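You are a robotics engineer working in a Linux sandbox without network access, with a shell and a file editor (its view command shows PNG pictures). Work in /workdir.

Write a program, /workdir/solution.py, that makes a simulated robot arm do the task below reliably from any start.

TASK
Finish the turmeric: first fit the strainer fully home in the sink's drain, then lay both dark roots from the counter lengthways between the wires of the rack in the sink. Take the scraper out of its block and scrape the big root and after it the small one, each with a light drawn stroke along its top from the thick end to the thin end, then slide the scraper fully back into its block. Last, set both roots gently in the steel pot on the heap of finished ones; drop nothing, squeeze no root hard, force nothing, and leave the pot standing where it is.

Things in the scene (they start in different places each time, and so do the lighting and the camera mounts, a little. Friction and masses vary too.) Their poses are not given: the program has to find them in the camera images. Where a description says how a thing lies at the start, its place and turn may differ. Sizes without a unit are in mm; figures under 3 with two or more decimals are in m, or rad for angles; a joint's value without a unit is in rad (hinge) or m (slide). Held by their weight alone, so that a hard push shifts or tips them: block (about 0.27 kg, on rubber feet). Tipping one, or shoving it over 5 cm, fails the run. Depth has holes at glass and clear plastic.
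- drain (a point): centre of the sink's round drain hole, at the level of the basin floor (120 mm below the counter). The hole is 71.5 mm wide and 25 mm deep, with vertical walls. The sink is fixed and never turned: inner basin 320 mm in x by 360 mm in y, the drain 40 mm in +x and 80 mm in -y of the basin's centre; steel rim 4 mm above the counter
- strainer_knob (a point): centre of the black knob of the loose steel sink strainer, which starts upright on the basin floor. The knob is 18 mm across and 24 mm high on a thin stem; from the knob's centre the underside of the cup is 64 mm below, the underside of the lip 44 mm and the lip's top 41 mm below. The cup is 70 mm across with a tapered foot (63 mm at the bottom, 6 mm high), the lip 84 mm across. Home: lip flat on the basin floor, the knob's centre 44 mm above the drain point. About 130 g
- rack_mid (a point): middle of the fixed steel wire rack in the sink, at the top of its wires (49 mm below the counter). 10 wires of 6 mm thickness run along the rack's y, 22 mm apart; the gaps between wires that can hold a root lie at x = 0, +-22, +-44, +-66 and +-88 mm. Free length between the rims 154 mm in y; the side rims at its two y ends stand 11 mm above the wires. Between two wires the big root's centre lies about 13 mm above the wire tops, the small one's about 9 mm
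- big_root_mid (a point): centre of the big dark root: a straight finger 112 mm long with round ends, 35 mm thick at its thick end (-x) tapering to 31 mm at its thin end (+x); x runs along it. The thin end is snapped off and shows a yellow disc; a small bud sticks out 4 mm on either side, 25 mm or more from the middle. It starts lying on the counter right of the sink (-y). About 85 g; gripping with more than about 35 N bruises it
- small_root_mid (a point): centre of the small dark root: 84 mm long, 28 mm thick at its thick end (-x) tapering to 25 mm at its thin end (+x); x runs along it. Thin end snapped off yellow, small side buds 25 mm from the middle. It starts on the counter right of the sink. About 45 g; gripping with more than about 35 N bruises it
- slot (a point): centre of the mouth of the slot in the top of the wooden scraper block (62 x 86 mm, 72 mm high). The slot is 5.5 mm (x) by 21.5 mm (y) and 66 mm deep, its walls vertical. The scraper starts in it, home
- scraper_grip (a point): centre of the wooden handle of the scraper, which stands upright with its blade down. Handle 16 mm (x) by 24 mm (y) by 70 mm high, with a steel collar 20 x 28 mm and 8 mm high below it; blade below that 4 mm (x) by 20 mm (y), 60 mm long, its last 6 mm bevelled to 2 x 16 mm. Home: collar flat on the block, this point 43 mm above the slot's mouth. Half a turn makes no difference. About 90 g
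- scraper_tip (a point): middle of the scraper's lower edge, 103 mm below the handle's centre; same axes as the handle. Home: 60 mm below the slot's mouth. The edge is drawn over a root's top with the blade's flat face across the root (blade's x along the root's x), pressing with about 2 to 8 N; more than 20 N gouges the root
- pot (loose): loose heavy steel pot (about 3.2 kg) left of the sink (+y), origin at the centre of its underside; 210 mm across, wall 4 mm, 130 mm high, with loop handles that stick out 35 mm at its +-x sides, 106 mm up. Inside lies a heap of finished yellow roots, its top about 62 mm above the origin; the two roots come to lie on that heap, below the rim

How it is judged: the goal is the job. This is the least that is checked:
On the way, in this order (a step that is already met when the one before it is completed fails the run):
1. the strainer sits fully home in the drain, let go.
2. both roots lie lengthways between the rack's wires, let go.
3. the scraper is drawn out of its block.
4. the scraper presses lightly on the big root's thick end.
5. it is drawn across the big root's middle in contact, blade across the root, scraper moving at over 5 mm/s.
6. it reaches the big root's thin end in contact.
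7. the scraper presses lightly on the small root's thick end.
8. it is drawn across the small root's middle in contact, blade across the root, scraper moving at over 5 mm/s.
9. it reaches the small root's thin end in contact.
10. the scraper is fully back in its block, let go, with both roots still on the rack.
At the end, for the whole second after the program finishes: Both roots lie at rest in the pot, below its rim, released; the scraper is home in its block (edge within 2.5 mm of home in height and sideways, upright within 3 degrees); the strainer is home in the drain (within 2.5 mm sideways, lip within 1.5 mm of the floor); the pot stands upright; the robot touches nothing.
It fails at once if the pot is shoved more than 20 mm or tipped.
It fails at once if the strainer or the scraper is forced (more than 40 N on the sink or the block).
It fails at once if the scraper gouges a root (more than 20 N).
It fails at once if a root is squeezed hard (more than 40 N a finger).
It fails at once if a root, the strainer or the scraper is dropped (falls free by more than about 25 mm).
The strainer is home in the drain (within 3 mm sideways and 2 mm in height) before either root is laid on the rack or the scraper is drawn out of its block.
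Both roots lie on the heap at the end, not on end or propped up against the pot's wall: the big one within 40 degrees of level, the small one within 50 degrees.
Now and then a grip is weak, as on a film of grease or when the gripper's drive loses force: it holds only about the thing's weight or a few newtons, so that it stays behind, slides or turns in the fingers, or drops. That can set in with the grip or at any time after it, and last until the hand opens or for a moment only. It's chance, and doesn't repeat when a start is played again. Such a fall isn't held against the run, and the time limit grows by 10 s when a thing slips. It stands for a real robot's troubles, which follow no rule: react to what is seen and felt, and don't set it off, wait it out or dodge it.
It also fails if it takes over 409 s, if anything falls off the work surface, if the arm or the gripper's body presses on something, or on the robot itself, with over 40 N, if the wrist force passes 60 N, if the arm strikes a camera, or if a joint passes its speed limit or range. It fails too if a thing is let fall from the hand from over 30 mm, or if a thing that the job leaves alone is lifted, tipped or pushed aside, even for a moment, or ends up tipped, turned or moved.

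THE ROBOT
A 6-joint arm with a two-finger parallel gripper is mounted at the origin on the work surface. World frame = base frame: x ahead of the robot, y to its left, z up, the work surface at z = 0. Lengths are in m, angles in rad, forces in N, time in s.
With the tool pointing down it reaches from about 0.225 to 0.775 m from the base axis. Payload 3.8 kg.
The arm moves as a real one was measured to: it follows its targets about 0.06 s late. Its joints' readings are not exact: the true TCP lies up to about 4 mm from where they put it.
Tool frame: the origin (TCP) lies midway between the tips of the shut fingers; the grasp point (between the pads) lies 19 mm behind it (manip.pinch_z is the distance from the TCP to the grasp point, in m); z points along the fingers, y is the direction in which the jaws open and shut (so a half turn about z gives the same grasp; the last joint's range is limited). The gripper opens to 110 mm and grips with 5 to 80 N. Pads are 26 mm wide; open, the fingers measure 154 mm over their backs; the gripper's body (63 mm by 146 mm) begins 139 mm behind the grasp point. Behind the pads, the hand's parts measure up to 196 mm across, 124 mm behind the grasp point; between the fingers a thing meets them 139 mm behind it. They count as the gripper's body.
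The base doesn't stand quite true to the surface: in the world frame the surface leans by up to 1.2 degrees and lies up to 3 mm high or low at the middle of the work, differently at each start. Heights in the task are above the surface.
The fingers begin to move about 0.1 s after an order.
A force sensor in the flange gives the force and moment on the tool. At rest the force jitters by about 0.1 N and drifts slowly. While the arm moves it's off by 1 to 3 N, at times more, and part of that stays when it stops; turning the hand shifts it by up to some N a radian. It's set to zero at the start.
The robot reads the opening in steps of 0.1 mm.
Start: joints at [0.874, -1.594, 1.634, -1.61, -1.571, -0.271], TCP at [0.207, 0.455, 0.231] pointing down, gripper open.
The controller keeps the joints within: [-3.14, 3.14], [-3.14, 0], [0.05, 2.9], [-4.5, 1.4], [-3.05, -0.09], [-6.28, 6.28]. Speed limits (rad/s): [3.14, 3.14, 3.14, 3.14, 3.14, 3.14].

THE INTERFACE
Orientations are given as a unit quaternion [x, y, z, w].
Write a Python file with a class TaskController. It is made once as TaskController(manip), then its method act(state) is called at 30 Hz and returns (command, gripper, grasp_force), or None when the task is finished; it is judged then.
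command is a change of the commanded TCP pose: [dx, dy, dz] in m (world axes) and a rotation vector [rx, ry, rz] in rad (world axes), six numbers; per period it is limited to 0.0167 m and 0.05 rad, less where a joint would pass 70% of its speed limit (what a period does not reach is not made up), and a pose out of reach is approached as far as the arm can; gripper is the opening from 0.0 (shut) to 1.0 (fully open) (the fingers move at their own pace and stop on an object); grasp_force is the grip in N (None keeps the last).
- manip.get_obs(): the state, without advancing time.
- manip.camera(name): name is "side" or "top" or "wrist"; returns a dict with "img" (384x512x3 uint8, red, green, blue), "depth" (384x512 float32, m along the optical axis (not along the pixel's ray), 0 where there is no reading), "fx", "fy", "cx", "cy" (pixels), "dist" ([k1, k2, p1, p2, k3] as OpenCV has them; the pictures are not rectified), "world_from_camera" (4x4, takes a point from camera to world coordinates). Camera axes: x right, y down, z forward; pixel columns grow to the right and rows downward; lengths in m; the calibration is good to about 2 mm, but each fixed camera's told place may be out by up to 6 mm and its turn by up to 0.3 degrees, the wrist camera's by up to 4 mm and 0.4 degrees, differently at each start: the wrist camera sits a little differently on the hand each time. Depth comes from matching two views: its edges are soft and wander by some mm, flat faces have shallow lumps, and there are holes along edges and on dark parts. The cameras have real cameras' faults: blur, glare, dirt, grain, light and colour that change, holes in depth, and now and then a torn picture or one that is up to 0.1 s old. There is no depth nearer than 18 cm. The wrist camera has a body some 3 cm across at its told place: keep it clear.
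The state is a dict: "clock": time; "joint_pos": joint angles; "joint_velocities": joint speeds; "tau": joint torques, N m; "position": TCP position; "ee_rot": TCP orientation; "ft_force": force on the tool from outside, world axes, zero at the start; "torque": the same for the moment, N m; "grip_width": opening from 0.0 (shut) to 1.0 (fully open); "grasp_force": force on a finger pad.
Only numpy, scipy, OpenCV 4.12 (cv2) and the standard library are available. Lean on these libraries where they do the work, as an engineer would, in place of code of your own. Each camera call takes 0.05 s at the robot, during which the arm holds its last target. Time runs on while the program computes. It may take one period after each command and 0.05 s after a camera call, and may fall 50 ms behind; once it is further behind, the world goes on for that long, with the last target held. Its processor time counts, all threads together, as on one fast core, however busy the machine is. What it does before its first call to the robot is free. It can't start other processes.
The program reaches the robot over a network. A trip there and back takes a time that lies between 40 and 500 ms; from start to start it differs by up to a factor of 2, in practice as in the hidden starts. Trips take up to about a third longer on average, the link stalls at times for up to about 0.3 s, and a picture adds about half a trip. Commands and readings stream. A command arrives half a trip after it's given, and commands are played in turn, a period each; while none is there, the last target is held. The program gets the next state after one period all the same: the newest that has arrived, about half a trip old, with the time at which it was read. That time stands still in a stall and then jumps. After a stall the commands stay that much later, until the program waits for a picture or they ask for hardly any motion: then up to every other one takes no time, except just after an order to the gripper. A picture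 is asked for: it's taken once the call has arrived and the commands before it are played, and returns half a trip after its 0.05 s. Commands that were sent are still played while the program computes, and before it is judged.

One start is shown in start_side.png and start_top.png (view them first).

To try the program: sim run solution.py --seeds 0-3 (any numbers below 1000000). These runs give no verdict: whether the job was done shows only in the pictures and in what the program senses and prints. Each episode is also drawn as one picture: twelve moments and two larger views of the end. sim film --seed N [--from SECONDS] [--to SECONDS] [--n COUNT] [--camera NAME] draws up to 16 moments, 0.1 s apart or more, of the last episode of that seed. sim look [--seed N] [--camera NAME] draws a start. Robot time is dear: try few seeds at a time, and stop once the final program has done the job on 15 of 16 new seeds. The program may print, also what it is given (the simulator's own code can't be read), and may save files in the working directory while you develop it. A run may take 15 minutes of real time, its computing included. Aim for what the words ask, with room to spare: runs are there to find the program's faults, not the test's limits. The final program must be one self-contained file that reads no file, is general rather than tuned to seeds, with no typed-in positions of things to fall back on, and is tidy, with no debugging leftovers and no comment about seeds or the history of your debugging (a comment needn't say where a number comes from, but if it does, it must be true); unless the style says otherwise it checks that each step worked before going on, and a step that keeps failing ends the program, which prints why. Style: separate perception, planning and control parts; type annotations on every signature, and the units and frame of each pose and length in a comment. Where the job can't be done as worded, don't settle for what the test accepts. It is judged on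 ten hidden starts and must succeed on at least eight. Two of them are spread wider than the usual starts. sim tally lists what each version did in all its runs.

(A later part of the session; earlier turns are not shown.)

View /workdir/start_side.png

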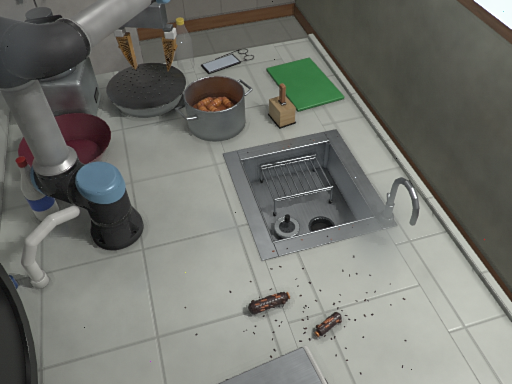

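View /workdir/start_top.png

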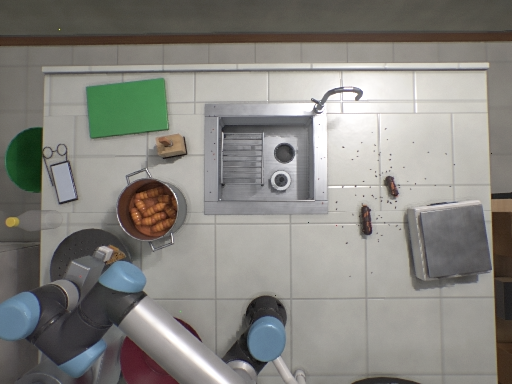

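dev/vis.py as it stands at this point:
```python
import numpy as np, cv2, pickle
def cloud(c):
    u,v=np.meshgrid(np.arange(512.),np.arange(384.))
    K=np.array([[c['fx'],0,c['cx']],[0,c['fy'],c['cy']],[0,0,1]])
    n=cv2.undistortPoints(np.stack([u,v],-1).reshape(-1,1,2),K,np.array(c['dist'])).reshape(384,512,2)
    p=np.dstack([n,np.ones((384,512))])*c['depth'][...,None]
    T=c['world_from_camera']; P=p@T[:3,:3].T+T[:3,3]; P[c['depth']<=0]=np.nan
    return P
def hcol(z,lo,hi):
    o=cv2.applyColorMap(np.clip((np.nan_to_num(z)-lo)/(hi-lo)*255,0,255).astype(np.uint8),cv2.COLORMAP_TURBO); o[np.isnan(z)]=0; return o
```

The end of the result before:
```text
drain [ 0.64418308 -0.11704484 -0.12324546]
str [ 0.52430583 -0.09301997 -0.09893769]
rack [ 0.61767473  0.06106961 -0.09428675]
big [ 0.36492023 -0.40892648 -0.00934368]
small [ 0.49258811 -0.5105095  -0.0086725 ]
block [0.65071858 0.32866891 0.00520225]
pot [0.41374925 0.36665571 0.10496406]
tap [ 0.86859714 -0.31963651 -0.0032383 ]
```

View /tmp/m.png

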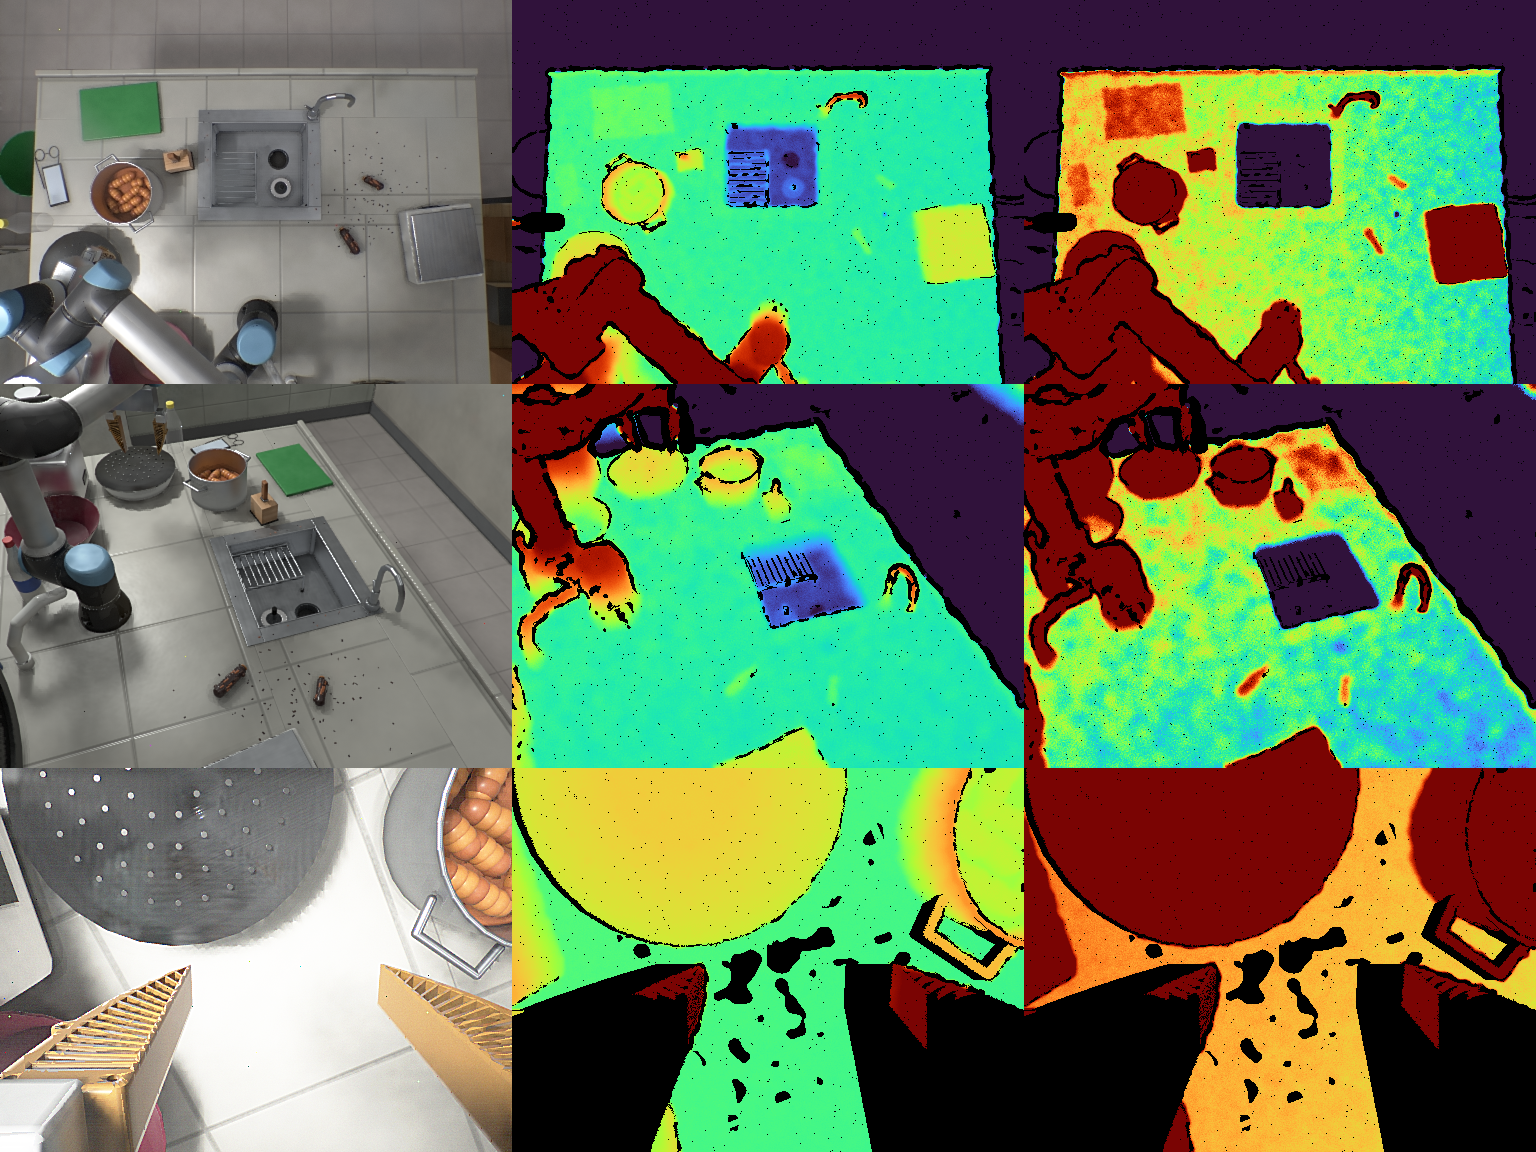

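```bash
cd /workdir; cat > dev/probe1.py <<'E'
import numpy as np, pickle, time, cv2, os
from scipy.spatial.transform import Rotation as R
from scipy import ndimage as ni
DT=1/30
def rays(c):
    u,v=np.meshgrid(np.arange(512.),np.arange(384.))
    K=np.array([[c['fx'],0,c['cx']],[0,c['fy'],c['cy']],[0,0,1]])
    n=cv2.undistortPoints(np.stack([u,v],-1).reshape(-1,1,2),K,np.array(c['dist'])).reshape(384,512,2)
    return np.dstack([n,np.ones((384,512))])@c['world_from_camera'][:3,:3].T
def survey(c):
    r=rays(c);o=c['world_from_camera'][:3,3];P=o+r*c['depth'][...,None]
    ok=(c['depth']>0)&(P[...,0]>0.1)&(np.hypot(P[...,0],P[...,1])<0.9)
    m=ok&(abs(P[...,2])<.03)
    for t in(.01,.006,.005,.005):
        k=np.linalg.lstsq(np.c_[P[m][:,:2],np.ones(m.sum())],P[m][:,2],rcond=None)[0]
        h=P[...,2]-P[...,:2]@k[:2]-k[2]; m=ok&(abs(h)<t)
    def blobs(m):
        l,n=ni.label(m); return sorted([l==i for i in range(1,n+1)],key=lambda a:-a.sum())
    b=blobs(ni.binary_closing(ok&(h<-.02)&(h>-.2),iterations=2))[0]
    Q=(o+r*(-o[2]/r[...,2:]))[b]; sink=(np.percentile(Q,1,0)+np.percentile(Q,99,0))[:2]/2
    I=c['img'].astype(float); warm=(I[...,0]-I[...,2])/(I.sum(-1)+10)
    bs=blobs(ni.binary_opening(ni.binary_closing(ok&(h>.04)&(h<.17)&(warm>.1)&(P[...,1]>sink[1]+.18))))
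    pot=np.median(P[bs[0]],0)[:2]
    bs=blobs(ni.binary_opening(ok&(h>.05)&(h<.17)&(warm>.06)&(P[...,1]>sink[1]+.18)&(P[...,0]>.3)&(np.linalg.norm(P[...,:2]-pot,axis=-1)>.125)))
    block=np.median(P[bs[0]],0)[:2]
    g=I.mean(-1); bg=cv2.medianBlur(g.astype(np.uint8),41); Q=o+r*(-o[2]/r[...,2:])
    bs=blobs(ni.binary_opening(ni.binary_closing(g<.62*bg),iterations=2)&(Q[...,1]<sink[1]-.23)&(np.hypot(Q[...,0],Q[...,1])<.8)&(Q[...,0]>.2)&~ni.binary_dilation(ok&(h>.05),iterations=8))
    return k,sink,pot,block,[np.mean(Q[b],0)[:2] for b in bs[:2]]
def down(psi): return R.from_euler('z',psi)*R.from_euler('y',np.pi)
class TaskController:
    def __init__(s,m): s.m=m; s.g=None; s.grip=1.; s.f=20; s.log=[]; s.D={}
    def act(s,st):
        s.st=st
        if s.g is None:
            s.p=np.array(st['position']); s.r=R.from_quat(st['ee_rot']); x=-s.r.as_matrix()[:,0]; s.psi=np.arctan2(x[1],x[0]); s.g=s.run()
        s.log.append(np.r_[st['clock'],s.p,st['position'],st['ft_force'],st['torque'],st['grip_width'],st['grasp_force'],s.grip])
        try: c=next(s.g)
        except StopIteration: return None
        return c,s.grip,s.f
    def to(s,p,psi):
        r=down(psi); c=np.r_[p-s.p,(r*s.r.inv()).as_rotvec()]; s.p=p;s.r=r;s.psi=psi; return c
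    def move(s,p,psi=None,v=.25):
        psi=s.psi if psi is None else psi; p=np.array(p,float); p0=s.p;a0=s.psi
        n=int(max(np.linalg.norm(p-p0)/v*1.6,abs(psi-a0)/1.2*1.6,.5)/DT)
        for i in range(1,n+1):
            t=.5-.5*np.cos(np.pi*i/n); yield s.to(p0+(p-p0)*t,a0+(psi-a0)*t)
    def wait(s,t):
        for i in range(int(t/DT)): yield np.zeros(6)
    def snap(s,n,cam='wrist'):
        yield from s.wait(.4)
        t0=s.st['clock']; c=s.m.camera(cam); c['st']=s.m.get_obs(); s.D[n]=c
        print(n,round(t0,2),round(c['st']['clock']-t0,3),np.round((c['st']['position']-s.p)*1e3,2))
    def run(s):
        s.D['top']=s.m.camera('top'); s.D['side']=s.m.camera('side'); s.D['w0']=s.m.camera('wrist')
        k,sink,pot,block,roots=survey(s.D['top']); print(k,sink,pot,block,roots)
        yield from s.move([*pot,.23],0.5); yield from s.snap('pot')
        yield from s.move([block[0]-.03,block[1],.2],0); yield from s.snap('block')
        yield from s.move([block[0],block[1]-.02,.2],1.57); yield from s.snap('block2')
        yield from s.move([block[0],block[1],.175],1.57); yield from s.snap('block3')
        yield from s.move([sink[0]-.05,sink[1],.2],0); yield from s.snap('sink')
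        yield from s.move([sink[0]-.05,sink[1]+.08,.04],0); yield from s.snap('rack')
        yield from s.move([sink[0],sink[1]+.05,.04],1.57); yield from s.snap('rack2')
        yield from s.move([sink[0]-.05,sink[1]-.08,.0],0); yield from s.snap('drain')
        yield from s.move([sink[0]-.02,sink[1]-.09,.0],1.57); yield from s.snap('drain2')
        yield from s.move(s.p+[0,0,.15],0)
        for i,r in enumerate(roots):
            yield from s.move([r[0]-.04,r[1],.15],0);yield from s.move([r[0]-.04,r[1],.08],0); yield from s.snap(f'root{i}')
        s.grip=0
        yield from s.move([.33,-.15,.08],0); z=k@[.33,-.15,1]
        yield from s.move([.33,-.15,z+.014],0); yield from s.snap('shut'); yield from s.wait(.6)
        f0=s.st['ft_force'][2]; i0=len(s.log)
        while s.st['ft_force'][2]-f0<4 and s.p[2]>z-.02: yield s.to(s.p-[0,0,.002*DT],s.psi)
        yield from s.wait(1); print('touch',s.p[2]-z,s.st['position'][2]-z,s.st['ft_force'][2]-f0)
        yield from s.move(s.p+[0,0,.05])
        s.D['log']=np.array(s.log)
        pickle.dump(s.D,open(f'data/p1_{int(sink[0]*1e4)}.pkl','wb'))
E
time sim run dev/probe1.py --seeds 1-2; ls data
```

```text
seed 1: ran (50.61 s, 0.06 s of it while the program computed)
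  peaks (forces smoothed over 0.04 s; joint_speed as a share of its limit): {'wrist_N': 17.14, 'joint_speed': 0.39}
  printed:
    [-0.01773888  0.00431041  0.01465612] [ 5.64288002e-01 -2.05683149e-04] [0.26663283 0.35561804] [0.55911513 0.35723199] [array([ 0.52878601, -0.34848442]), array([ 0.33027027, -0.37319982])]
    pot 2.8 0.55 [ 0. -0. -0.]
    block 5.41 0.567 [ 0.01 -0.02  0.01]
    block2 8.43 0.575 [-0.01 -0.01 -0.  ]
    block3 9.89 0.575 [-0.   -0.01  0.  ]
    sink 13.18 0.575 [ 0.   -0.01 -0.  ]
    rack 15.28 0.542 [ 0.   -0.01  0.01]
    rack2 18.33 0.55 [-0.   -0.01  0.01]
    drain 21.34 0.6 [-0.01 -0.   -0.02]
    drain2 24.42 0.567 [-0.01 -0.01  0.  ]
    root0 29.57 0.625 [ 0.01 -0.02  0.02]
    root1 32.38 0.6 [-0.   -0.02  0.02]
    shut 35.31 0.583 [-0.   -0.01  0.  ]
    touch -0.00786666666666656 -0.007414966794678068 16.437433329571675
seed 2: ran (45.07 s, 0.06 s of it while the program computed)
  peaks (forces smoothed over 0.04 s; joint_speed as a share of its limit): {'wrist_N': 17.26, 'joint_speed': 0.39}
  printed:
    [ 0.00554532  0.01424086 -0.00196789] [ 0.56867944 -0.00605549] [0.33504558 0.38317594] [0.53874876 0.30882436] [array([ 0.55811992, -0.38244831]), array([ 0.37761559, -0.41216707])]
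    pot 2.38 0.375 [0.   0.   0.01]
    block 4.34 0.383 [ 0.01 -0.    0.02]
    block2 7.19 0.392 [ 0.01  0.01 -0.  ]
    block3 8.46 0.392 [ 0.02 -0.    0.  ]
    sink 11.32 0.383 [ 0.01  0.   -0.  ]
    rack 13.24 0.392 [0.01 0.01 0.  ]
    rack2 16.09 0.392 [0.02 0.01 0.01]
    drain 18.94 0.517 [0.02 0.   0.01]
    drain2 21.92 0.417 [0.01 0.01 0.  ]
    root0 27.13 0.392 [-0.   -0.01  0.02]
    root1 29.66 0.358 [0.01 0.   0.02]
    shut 32.6 0.425 [ 0.01 -0.01  0.01]
    touch -0.002799999999999945 -0.002345461340493347 15.890677008390451
seed 1 drawn, picture: /workdir/pics/film_3_1.png
seed 2 drawn, picture: /workdir/pics/film_3_2.png
2 run
p0.pkl
p1_5642.pkl
p1_5686.pkl

real	0m51.487s
user	0m0.027s
sys	0m0.019s
```

```bash
cd /workdir; python3 -c "
import sys;sys.path.insert(0,'dev')
from vis import *
np.set_printoptions(precision=4,suppress=True,linewidth=200)
d=pickle.load(open('data/p1_5642.pkl','rb'))
L=d['log']; i=L[:,9].argmax(); print(L[i-60:i+30:2][:,[0,3,6,7,8,9]])
print(L[::25][:,[0,7,8,9,10,11,12]])
def sheet(names,f):
    rows=[]
    for n,lo,hi in names:
        P=cloud(d[n]); rows.append(np.vstack([d[n]['img'][...,::-1],hcol(P[...,2],lo,hi)]))
    cv2.imwrite(f,np.vstack([np.hstack(rows[:3]),np.hstack(rows[3:])]))
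sheet([('pot',0,.15),('block',0,.17),('block2',0,.17),('block3',0,.17),('root0',-.01,.05),('root1',-.01,.05)],'/tmp/a.png')
sheet([('sink',-.15,.02),('rack',-.15,.02),('rack2',-.15,.02),('drain',-.15,.02),('drain2',-.15,.02),('shut',-.01,.05)],'/tmp/b.png')
"
```

View /tmp/a.png

View /tmp/b.png

```text
[[46.6083  0.002   0.0029 -4.6117 -0.5972  0.7159]
 [46.675   0.0018  0.0028 -4.6459 -0.4653  0.7584]
 [46.7333  0.0017  0.0027 -4.759  -0.8426  0.3456]
 [46.8083  0.0016  0.0025 -4.3494 -0.2851  0.4784]
 [46.8667  0.0014  0.0024 -4.2052 -0.4689  0.3846]
 [46.9333  0.0013  0.0022 -4.4677 -0.3226  0.7757]
 [47.0083  0.0012  0.0021 -4.5609 -0.4673  0.7147]
 [47.0583  0.001   0.002  -4.5373 -0.1739  0.5515]
 [47.15    0.0009  0.0018 -4.3448 -0.5202  0.3787]
 [47.1667  0.0008  0.0018 -4.1987 -0.0744  0.7093]
 [47.275   0.0006  0.0016 -4.8322 -0.1395  1.887 ]
 [47.3417  0.0005  0.0015 -4.7602  0.1093  2.8058]
 [47.3917  0.0004  0.0014 -5.3125  0.2704  3.521 ]
 [47.475   0.0003  0.0013 -5.7756  0.7337  5.7744]
 [47.5333  0.0003  0.0012 -6.1325  1.2891  7.2216]
 [47.6167  0.0003  0.0011 -6.3749  1.5799  9.1096]
 [47.675   0.0003  0.001  -7.0349  1.8547 10.5047]
 [47.7417  0.0003  0.0009 -7.3266  2.4442 12.2229]
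 [47.7917  0.0003  0.0009 -7.7863  3.1389 13.8038]
 [47.8667  0.0003  0.0008 -8.5862  3.5191 15.9018]
 [47.95    0.0003  0.0007 -8.8098  3.972  16.7345]
 [48.0167  0.0003  0.0007 -8.4599  3.8553 16.4205]
 [48.075   0.0003  0.0007 -8.763   3.6925 16.4889]
 [48.1417  0.0003  0.0007 -8.4499  3.6574 16.3456]
 [48.2167  0.0003  0.0007 -8.3991  3.6142 16.7822]
 [48.2833  0.0003  0.0007 -8.4123  3.6231 16.5017]
 [48.3333  0.0003  0.0007 -8.5525  3.8215 16.7203]
 [48.4167  0.0003  0.0007 -8.567   3.7532 16.7389]
 [48.475   0.0008  0.0007 -8.4926  3.6932 16.6259]
 [48.5083  0.0051  0.0007 -8.4575  3.6424 16.603 ]
 [48.5917  0.0128  0.0007 -8.4313  3.8774 16.9551]
 [48.6833  0.0227  0.0007 -8.5942  3.6948 16.5032]
 [48.75    0.033   0.0007 -8.538   3.9995 16.8796]
 [48.8     0.042   0.0007 -8.4797  3.7281 16.7572]
 [48.8833  0.0481  0.0014 -5.4263  1.0144  4.4448]
 [48.9333  0.0503  0.0036 -4.3463 -0.0405 -1.71  ]]
[[ 0.      0.      0.      0.      0.0056  0.0037  0.0021]
 [ 2.4    -1.1463 -0.7974  1.1421 -0.0039  0.0026 -0.0065]
 [ 3.7917 -3.3367  0.0548 -0.1312  0.0034  0.1449 -0.0034]
 [ 4.6167 -3.5653 -0.5891  0.2963  0.0078  0.045   0.0238]
 [ 6.0083 -4.8581 -0.2383  0.0479  0.0115  0.0284  0.0255]
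 [ 6.85   -4.1696  0.2444 -0.44    0.0234  0.0282 -0.0034]
 [ 7.6667 -0.5415 -0.9104 -0.0411  0.0009 -0.0054 -0.0101]
 [ 9.05    0.7879  1.7346  0.0014  0.0116 -0.0031 -0.0002]
 [ 9.8917  1.3922  1.5468 -0.4404  0.0885  0.0004  0.0113]
 [11.3     0.7681  2.8408 -0.0733  0.1312 -0.0225  0.0201]
 [12.15   -1.487  -0.0624 -0.6606 -0.0024  0.0066  0.0042]
 [12.9417 -3.6849  0.0199  0.4702 -0.0639  0.0394  0.0094]
 [14.3833 -4.8242 -0.9528  1.5302 -0.056   0.0222  0.0244]
 [15.2    -4.2736 -0.2236 -1.2807  0.084   0.0104  0.0281]
 [16.6167 -4.2708  0.3448  0.3495  0.0425  0.0728 -0.0072]
 [17.4583 -0.4993 -0.1509  0.6527  0.0086  0.0038 -0.013 ]
 [18.2917  1.2077  1.4296 -0.1226  0.0115 -0.026   0.0186]
 [19.675   0.1068  1.1007  0.7732  0.0537 -0.0136  0.0141]
 [20.5167 -2.0015 -0.0578  0.7406 -0.0016  0.0166 -0.0099]
 [21.3417 -4.6421  0.2747 -0.1584 -0.0152  0.0278  0.0064]
 [22.775  -3.3775 -0.1514  0.5695  0.0131  0.0297  0.0046]
 [23.625  -0.6652 -0.7549  0.2671  0.0138 -0.0038 -0.0053]
 [25.0083  1.1874  1.6612 -0.0474  0.0259 -0.0103  0.008 ]
 [25.8333  1.2799  0.8323  0.1607  0.0237 -0.0164  0.0087]
 [26.6667 -2.594  -0.5627 -0.4007  0.005   0.0056  0.0034]
 [27.5083 -4.0042  0.5997 -0.0439  0.1423 -0.0164  0.0229]
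 [28.3417 -3.3708 -0.0335  0.0097  0.0074  0.0255  0.0162]
 [29.175  -4.832   0.2198  1.9579  0.0125  0.0223  0.0166]
 [30.5917 -3.8632 -0.5035 -0.1111  0.0229 -0.1058  0.0199]
 [31.4    -4.8341 -0.1555  0.8213  0.0108  0.0499  0.0225]
 [32.2583 -5.7088  0.0184 -2.5888  0.0716  0.0453  0.0206]
 [33.65   -4.3914 -0.6647  0.3023 -0.0958  0.0255  0.0328]
 [34.475  -4.0361  0.1949  0.0288  0.1071  0.0022  0.0319]
 [35.3083 -4.1912 -0.2675 -1.1537  0.0184  0.0205  0.0267]
 [36.75   -4.6267 -0.4512  0.4967  0.0085  0.022   0.0263]
 [37.5583 -4.4475 -0.1712  0.5816  0.0108  0.018   0.0281]
 [38.4083 -4.0418 -0.2361  0.3472  0.0091  0.0113  0.0318]
 [39.2333 -4.3005  0.0475  0.2098  0.0191  0.0104  0.016 ]
 [40.0833 -4.6274 -0.3822  0.444   0.0152  0.0174  0.0214]
 [40.9167 -4.3447  0.1792  0.2774  0.0215  0.0147  0.0171]
 [41.7167 -4.6582 -0.0184  0.6034  0.0149  0.0318  0.0235]
 [42.575  -4.223  -0.2677  0.6867  0.0177  0.0142  0.014 ]
 [43.4167 -4.5783 -0.112   0.2003  0.0142  0.0225  0.0197]
 [44.2417 -4.4191 -0.1906  0.645   0.015   0.0173  0.0308]
 [45.0667 -4.3953 -0.2523  0.3282  0.0151  0.0135  0.0299]
 [45.9    -4.2797 -0.34    0.4294  0.0152  0.0169  0.0299]
 [46.7333 -4.759  -0.8426  0.3456  0.013   0.0181  0.0319]
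 [47.5667 -6.353   1.3296  7.8987  0.5945  0.6468  0.0258]
 [48.4167 -8.567   3.7532 16.7389  1.3597  1.4845  0.0187]]
```

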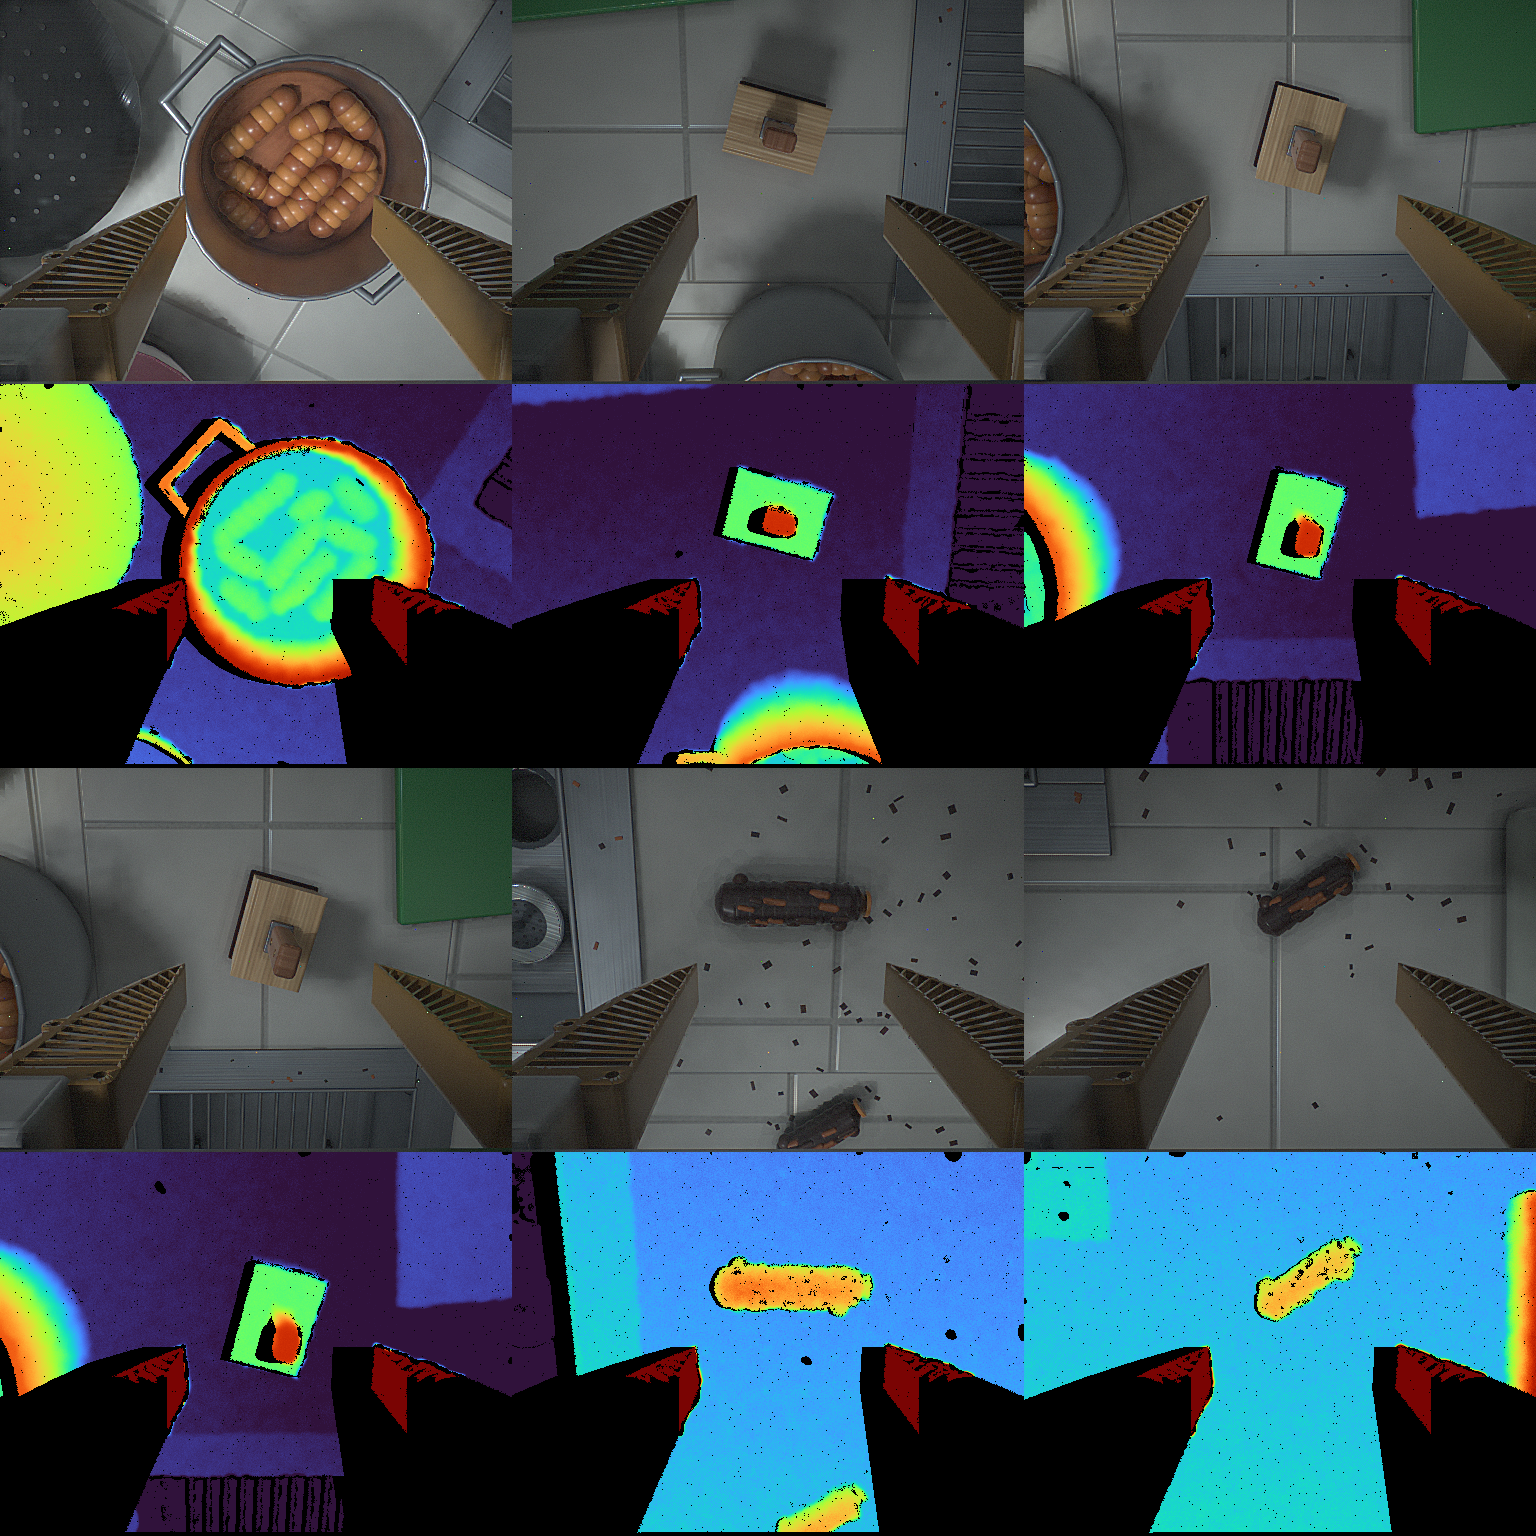

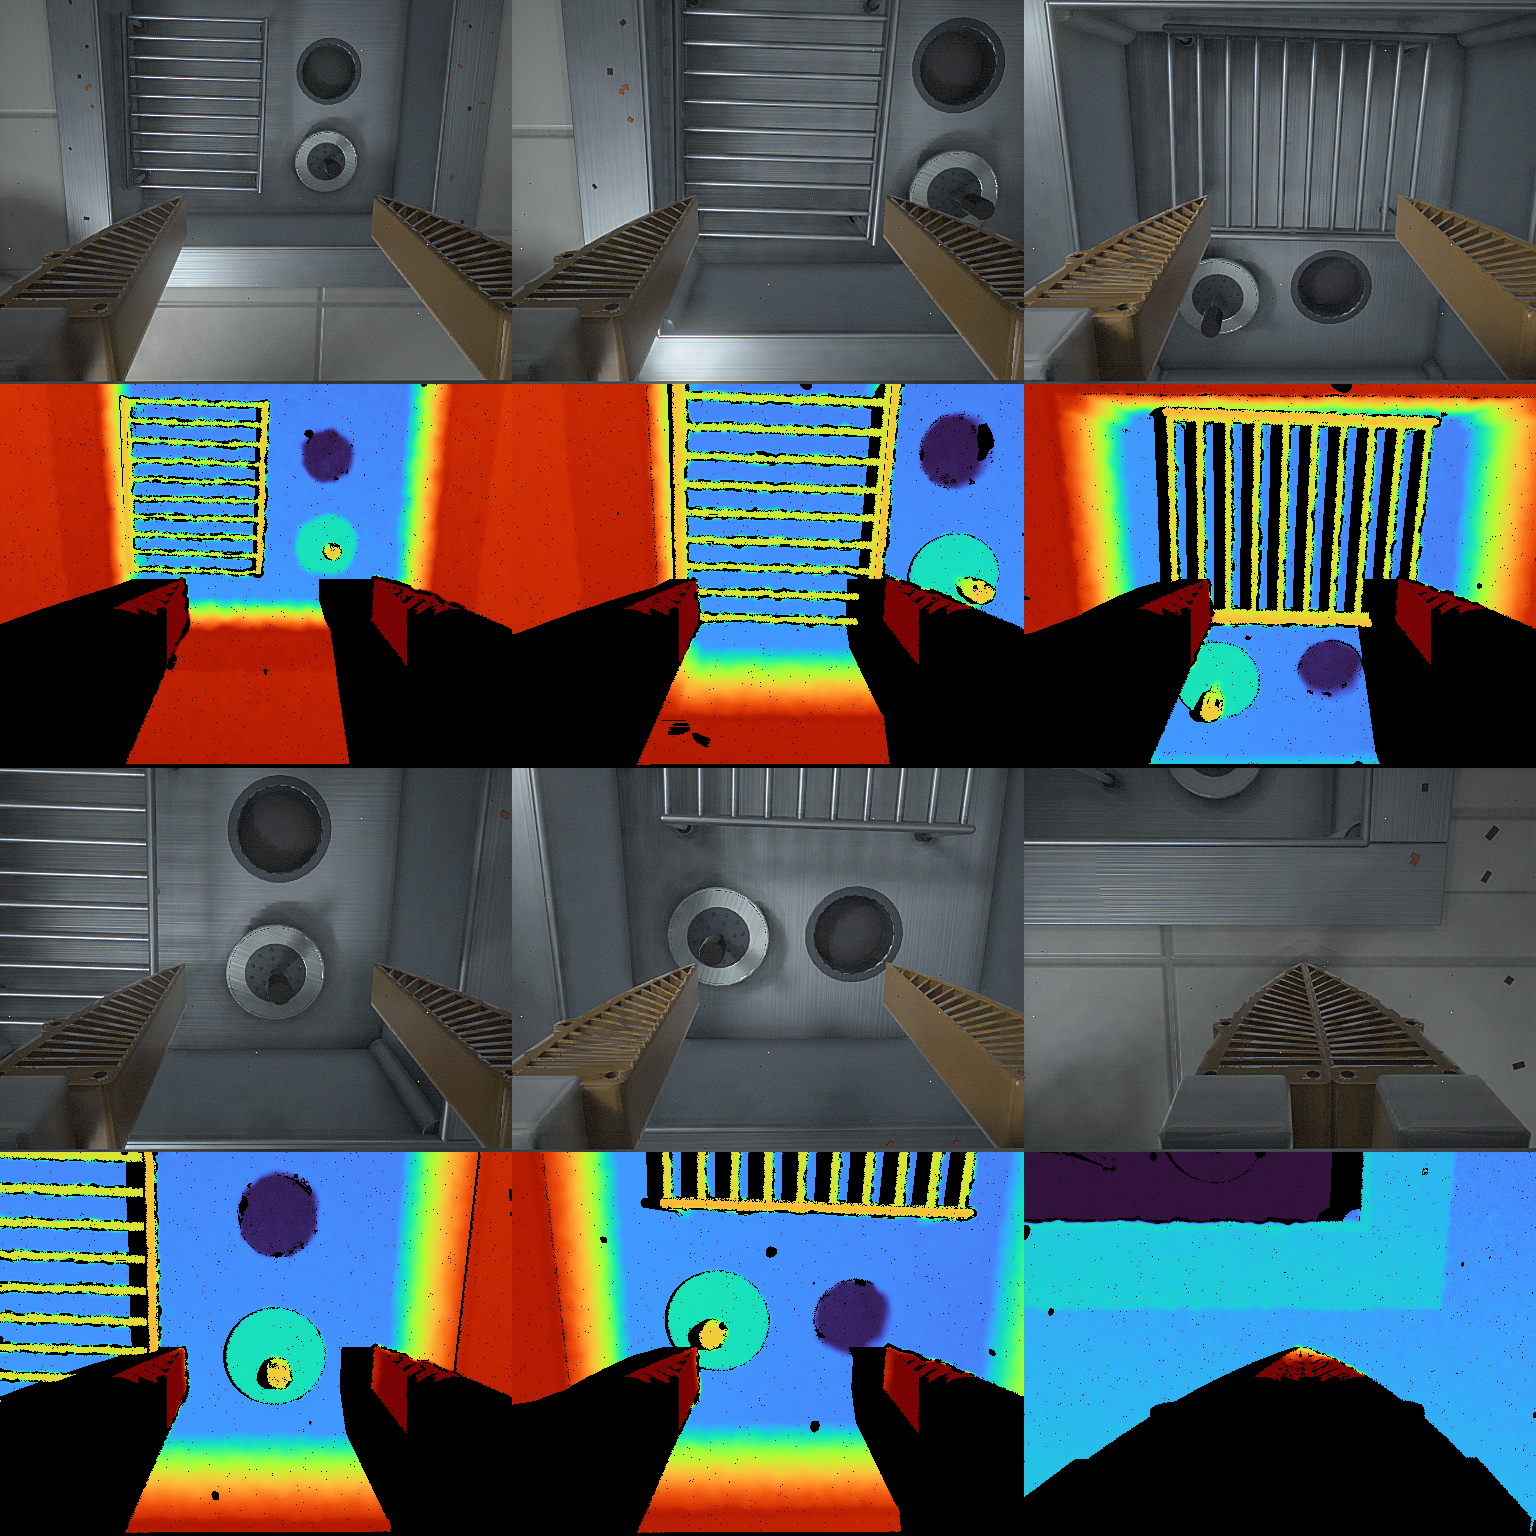

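```bash
cd /workdir; cat > /tmp/an.py <<'E'
import sys;sys.path.insert(0,'dev')
from vis import *
from scipy.spatial.transform import Rotation as R
from scipy import ndimage as ni
np.set_printoptions(precision=2,suppress=True,linewidth=200)
def plane(P,z0,t0=.012):
    Q=P.reshape(-1,3);Q=Q[np.isfinite(Q[:,0])];m=abs(Q[:,2]-z0)<t0
    for t in (.004,.002,.0015,.0015,.0015):
        k=np.linalg.lstsq(np.c_[Q[m,:2],np.ones(m.sum())],Q[m,2],rcond=None)[0];h=Q[:,2]-Q[:,:2]@k[:2]-k[2];m=abs(h)<t
    return k,Q[m].mean(0),h[m].std()
for f in('5642','5686'):
    d=pickle.load(open(f'data/p1_{f}.pkl','rb'));L=d['log'];i=np.argmax((L[:,9]>2)&(np.arange(len(L))>len(L)-100));print('touch',L[i,4:7]*1e3)
    for n in 'pot block block2 block3 root0 root1 shut'.split():
        k,c,s=plane(cloud(d[n]),0.003);print(n,k*1e3,c*1e3,s*1e3)
    for n in 'block block2 block3'.split():
        P=cloud(d[n]);P[200:]=np.nan;P[:,:200]=np.nan
        k,c,s=plane(P,.075);k2,c2,s=plane(P,.153,.008);print(n,k*1e3,c*1e3,c2*1e3)
    for n in 'sink rack rack2 drain drain2'.split():
        P=cloud(d[n]);k,c,s=plane(P,-.118);h=P[...,2]-P[...,:2]@k[:2]-k[2]
        print(n,k*1e3,c*1e3,s*1e3,P[h<-.015].mean(0)*1e3)
    for n in ('block','drain','root0'):
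        c=d[n];st=c['st'];P=(cloud(c)-st['position'])@R.from_quat(st['ee_rot']).as_matrix()
        m=(P[...,2]<-.008)&(P[...,2]>-.04)&(abs(P[...,0])<.006)
        print(n,[np.median(P[m&(P[...,1]*s>0)],0)*1e3 for s in(1,-1)])
        for s in (1,-1):
            m=(P[...,2]<.008)&(P[...,1]*s>0)
            print('  ',[np.percentile(P[m&(abs(P[...,2]-z)<.002)][:,0],[3,97])*1e3 for z in(-.004,-.01,-.02,-.03)])
    cv2.imwrite(f'/tmp/z{f}.png',np.hstack([cv2.resize(a,None,fx=4,fy=4,interpolation=cv2.INTER_CUBIC) for a in (d['block3']['img'][90:270,170:400,::-1],d['drain']['img'][:180,200:350,::-1])]))
cv2.imwrite('/tmp/a.png',np.vstack([cv2.imread(f'/tmp/z{f}.png') for f in('5642','5686')]))
E
python3 /tmp/an.py
```

View /tmp/a.png

View /workdir/pics/film_3_2.png

```text
touch [ 330.02 -150.04    1.52]
pot [-23.1   -1.72  11.59] [256.92 321.49   5.06] 0.7309116688430879
block [-22.63   1.54  12.99] [540.09 433.81   1.42] 0.7145363927584734
block2 [-22.35  -2.11  14.42] [540.73 376.23   1.53] 0.7162090325303002
block3 [-22.14  -2.28  14.42] [527.01 394.31   1.82] 0.7043324954782032
root0 [-19.07   5.08  13.51] [ 499.8  -369.28    2.09] 0.6581197199828069
root1 [-17.88   4.6   11.99] [ 300.18 -356.05    4.98] 0.6537726149952108
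shut [16.54  9.77  0.16] [ 352.64 -127.65    4.78] 0.8321682887781751
block [-23.71   4.8   84.32] [563.14 366.47  72.72] [563.74 366.27 149.88]
block2 [-24.33   2.38  85.8 ] [558.86 364.09  73.07] [562.88 359.95 150.21]
block3 [-18.97  -5.72  85.82] [559.95 374.18  73.06] [563.47 363.19 150.11]
sink [ -21.33    4.91 -107.19] [ 568.08  -29.7  -119.47] 0.7700632271800866 [ 602.98  -85.69 -145.46]
rack [ -21.7     4.13 -107.83] [ 551.32    6.12 -119.78] 0.7100066053994041 [ 603.02  -89.9  -146.49]
rack2 [ -21.36    0.42 -107.16] [ 558.19  -12.28 -119.1 ] 0.7057264829984472 [ 605.8   -98.53 -144.98]
drain [ -20.94    4.54 -107.43] [ 553.    -34.66 -119.17] 0.6871179515588182 [ 604.69  -84.99 -145.85]
drain2 [ -20.3     0.91 -107.76] [ 568.36  -61.84 -119.35] 0.6837432899649662 [ 609.18  -92.63 -145.24]
block [array([  0.03,  57.17, -28.12]), array([ -0.11, -52.33, -26.54])]
   [array([-8.3 ,  9.68]), array([-9.48, 30.47]), array([-9.9 , 13.83]), array([-9.92, 14.28])]
   [array([-8.14, 14.18]), array([-9.26, 13.29]), array([-9.29, 12.93]), array([-9.38, 13.35])]
drain [array([  0.41,  57.23, -27.72]), array([ -0.28, -52.15, -26.43])]
   [array([  3.63, 105.9 ]), array([ 21.96, 110.47]), array([-10.06,  21.7 ]), array([-9.98, 16.61])]
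   [array([-108.19,   17.83]), array([ -8.  , 110.22]), array([-9.6 , 13.73]), array([-9.89, 13.68])]
root0 [array([  0.18,  57.21, -28.  ]), array([ -0.73, -52.15, -26.68])]
   [array([-9.21, 28.29]), array([-9.79, 12.96]), array([-9.99, 14.36]), array([-10.18,  14.38])]
   [array([-9.11, 13.71]), array([-10.29,  13.12]), array([-9.44, 13.59]), array([-8.95, 14.02])]
touch [ 330.04 -150.02   -3.84]
pot [2.   9.66 2.41] [309.45 420.93   7.03] 0.7393870975181107
block [-0.23 11.65  3.06] [544.83 406.8    7.66] 0.7116382728491812
block2 [ 1.75 14.14  1.48] [603.01 327.61   7.15] 0.7175346597001978
block3 [ 1.31 13.28  1.99] [594.48 350.9    7.39] 0.7087779966799382
root0 [ 3.15 15.32  0.8 ] [ 531.37 -395.59   -3.6 ] 0.6599880594929924
root1 [ 3.93 15.01 -0.2 ] [ 348.64 -391.99   -4.71] 0.6597687585606729
shut [ 38.91  21.01 -11.22] [ 348.36 -129.8    -0.35] 0.8293141177574828
block [-4.03  8.87 77.8 ] [534.2  315.34  78.45] [528.96 314.17 155.58]
block2 [ 5.02 15.65 71.1 ] [532.75 318.01  78.76] [533.21 310.33 155.73]
block3 [-0.41 10.98 75.44] [532.92 325.28  78.79] [532.44 314.56 155.42]
sink [  -0.71   15.66 -117.32] [ 582.58  -20.35 -118.07] 0.7714614683819168 [ 594.65  -88.07 -143.67]
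rack [  -0.8    14.24 -117.94] [ 568.35    2.85 -118.36] 0.7078402393961951 [ 594.24  -92.4  -144.63]
rack2 [   2.44   16.99 -119.41] [ 596.82    2.07 -117.92] 0.7025798411978051 [ 602.2   -95.67 -144.24]
drain [   1.1    14.95 -119.02] [ 559.76  -33.68 -118.91] 0.6850011691047722 [ 596.87  -85.64 -144.77]
drain2 [   4.34   17.27 -120.26] [ 575.01  -59.   -118.79] 0.6861643856551559 [ 605.22  -89.99 -144.09]
block [array([ -1.64,  53.87, -27.92]), array([ -0.59, -56.08, -25.44])]
   [array([-8.26, 18.27]), array([-9.14, 29.21]), array([-9.45, 17.1 ]), array([-8.76, 15.41])]
   [array([-7.26, 15.32]), array([-7.85, 15.94]), array([-7.89, 15.75]), array([-8.  , 16.55])]
drain [array([ -1.82,  54.17, -28.29]), array([ -0.68, -56.21, -25.13])]
   [array([-7.99, 28.94]), array([-8.63, 36.27]), array([-9.3 , 22.16]), array([-8.57, 12.02])]
   [array([-111.57,    6.99]), array([-7.88, 15.22]), array([-8.09, 15.9 ]), array([-8.13, 15.74])]
root0 [array([ -0.19,  53.82, -27.41]), array([ -1.21, -55.79, -26.67])]
   [array([-8.06, 29.4 ]), array([-8.83, 20.6 ]), array([-9.33, 16.34]), array([-8.9, 17.5])]
   [array([-7.01, 15.21]), array([-8.03, 15.89]), array([-8.79, 15.4 ]), array([-8.39, 16.54])]
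```

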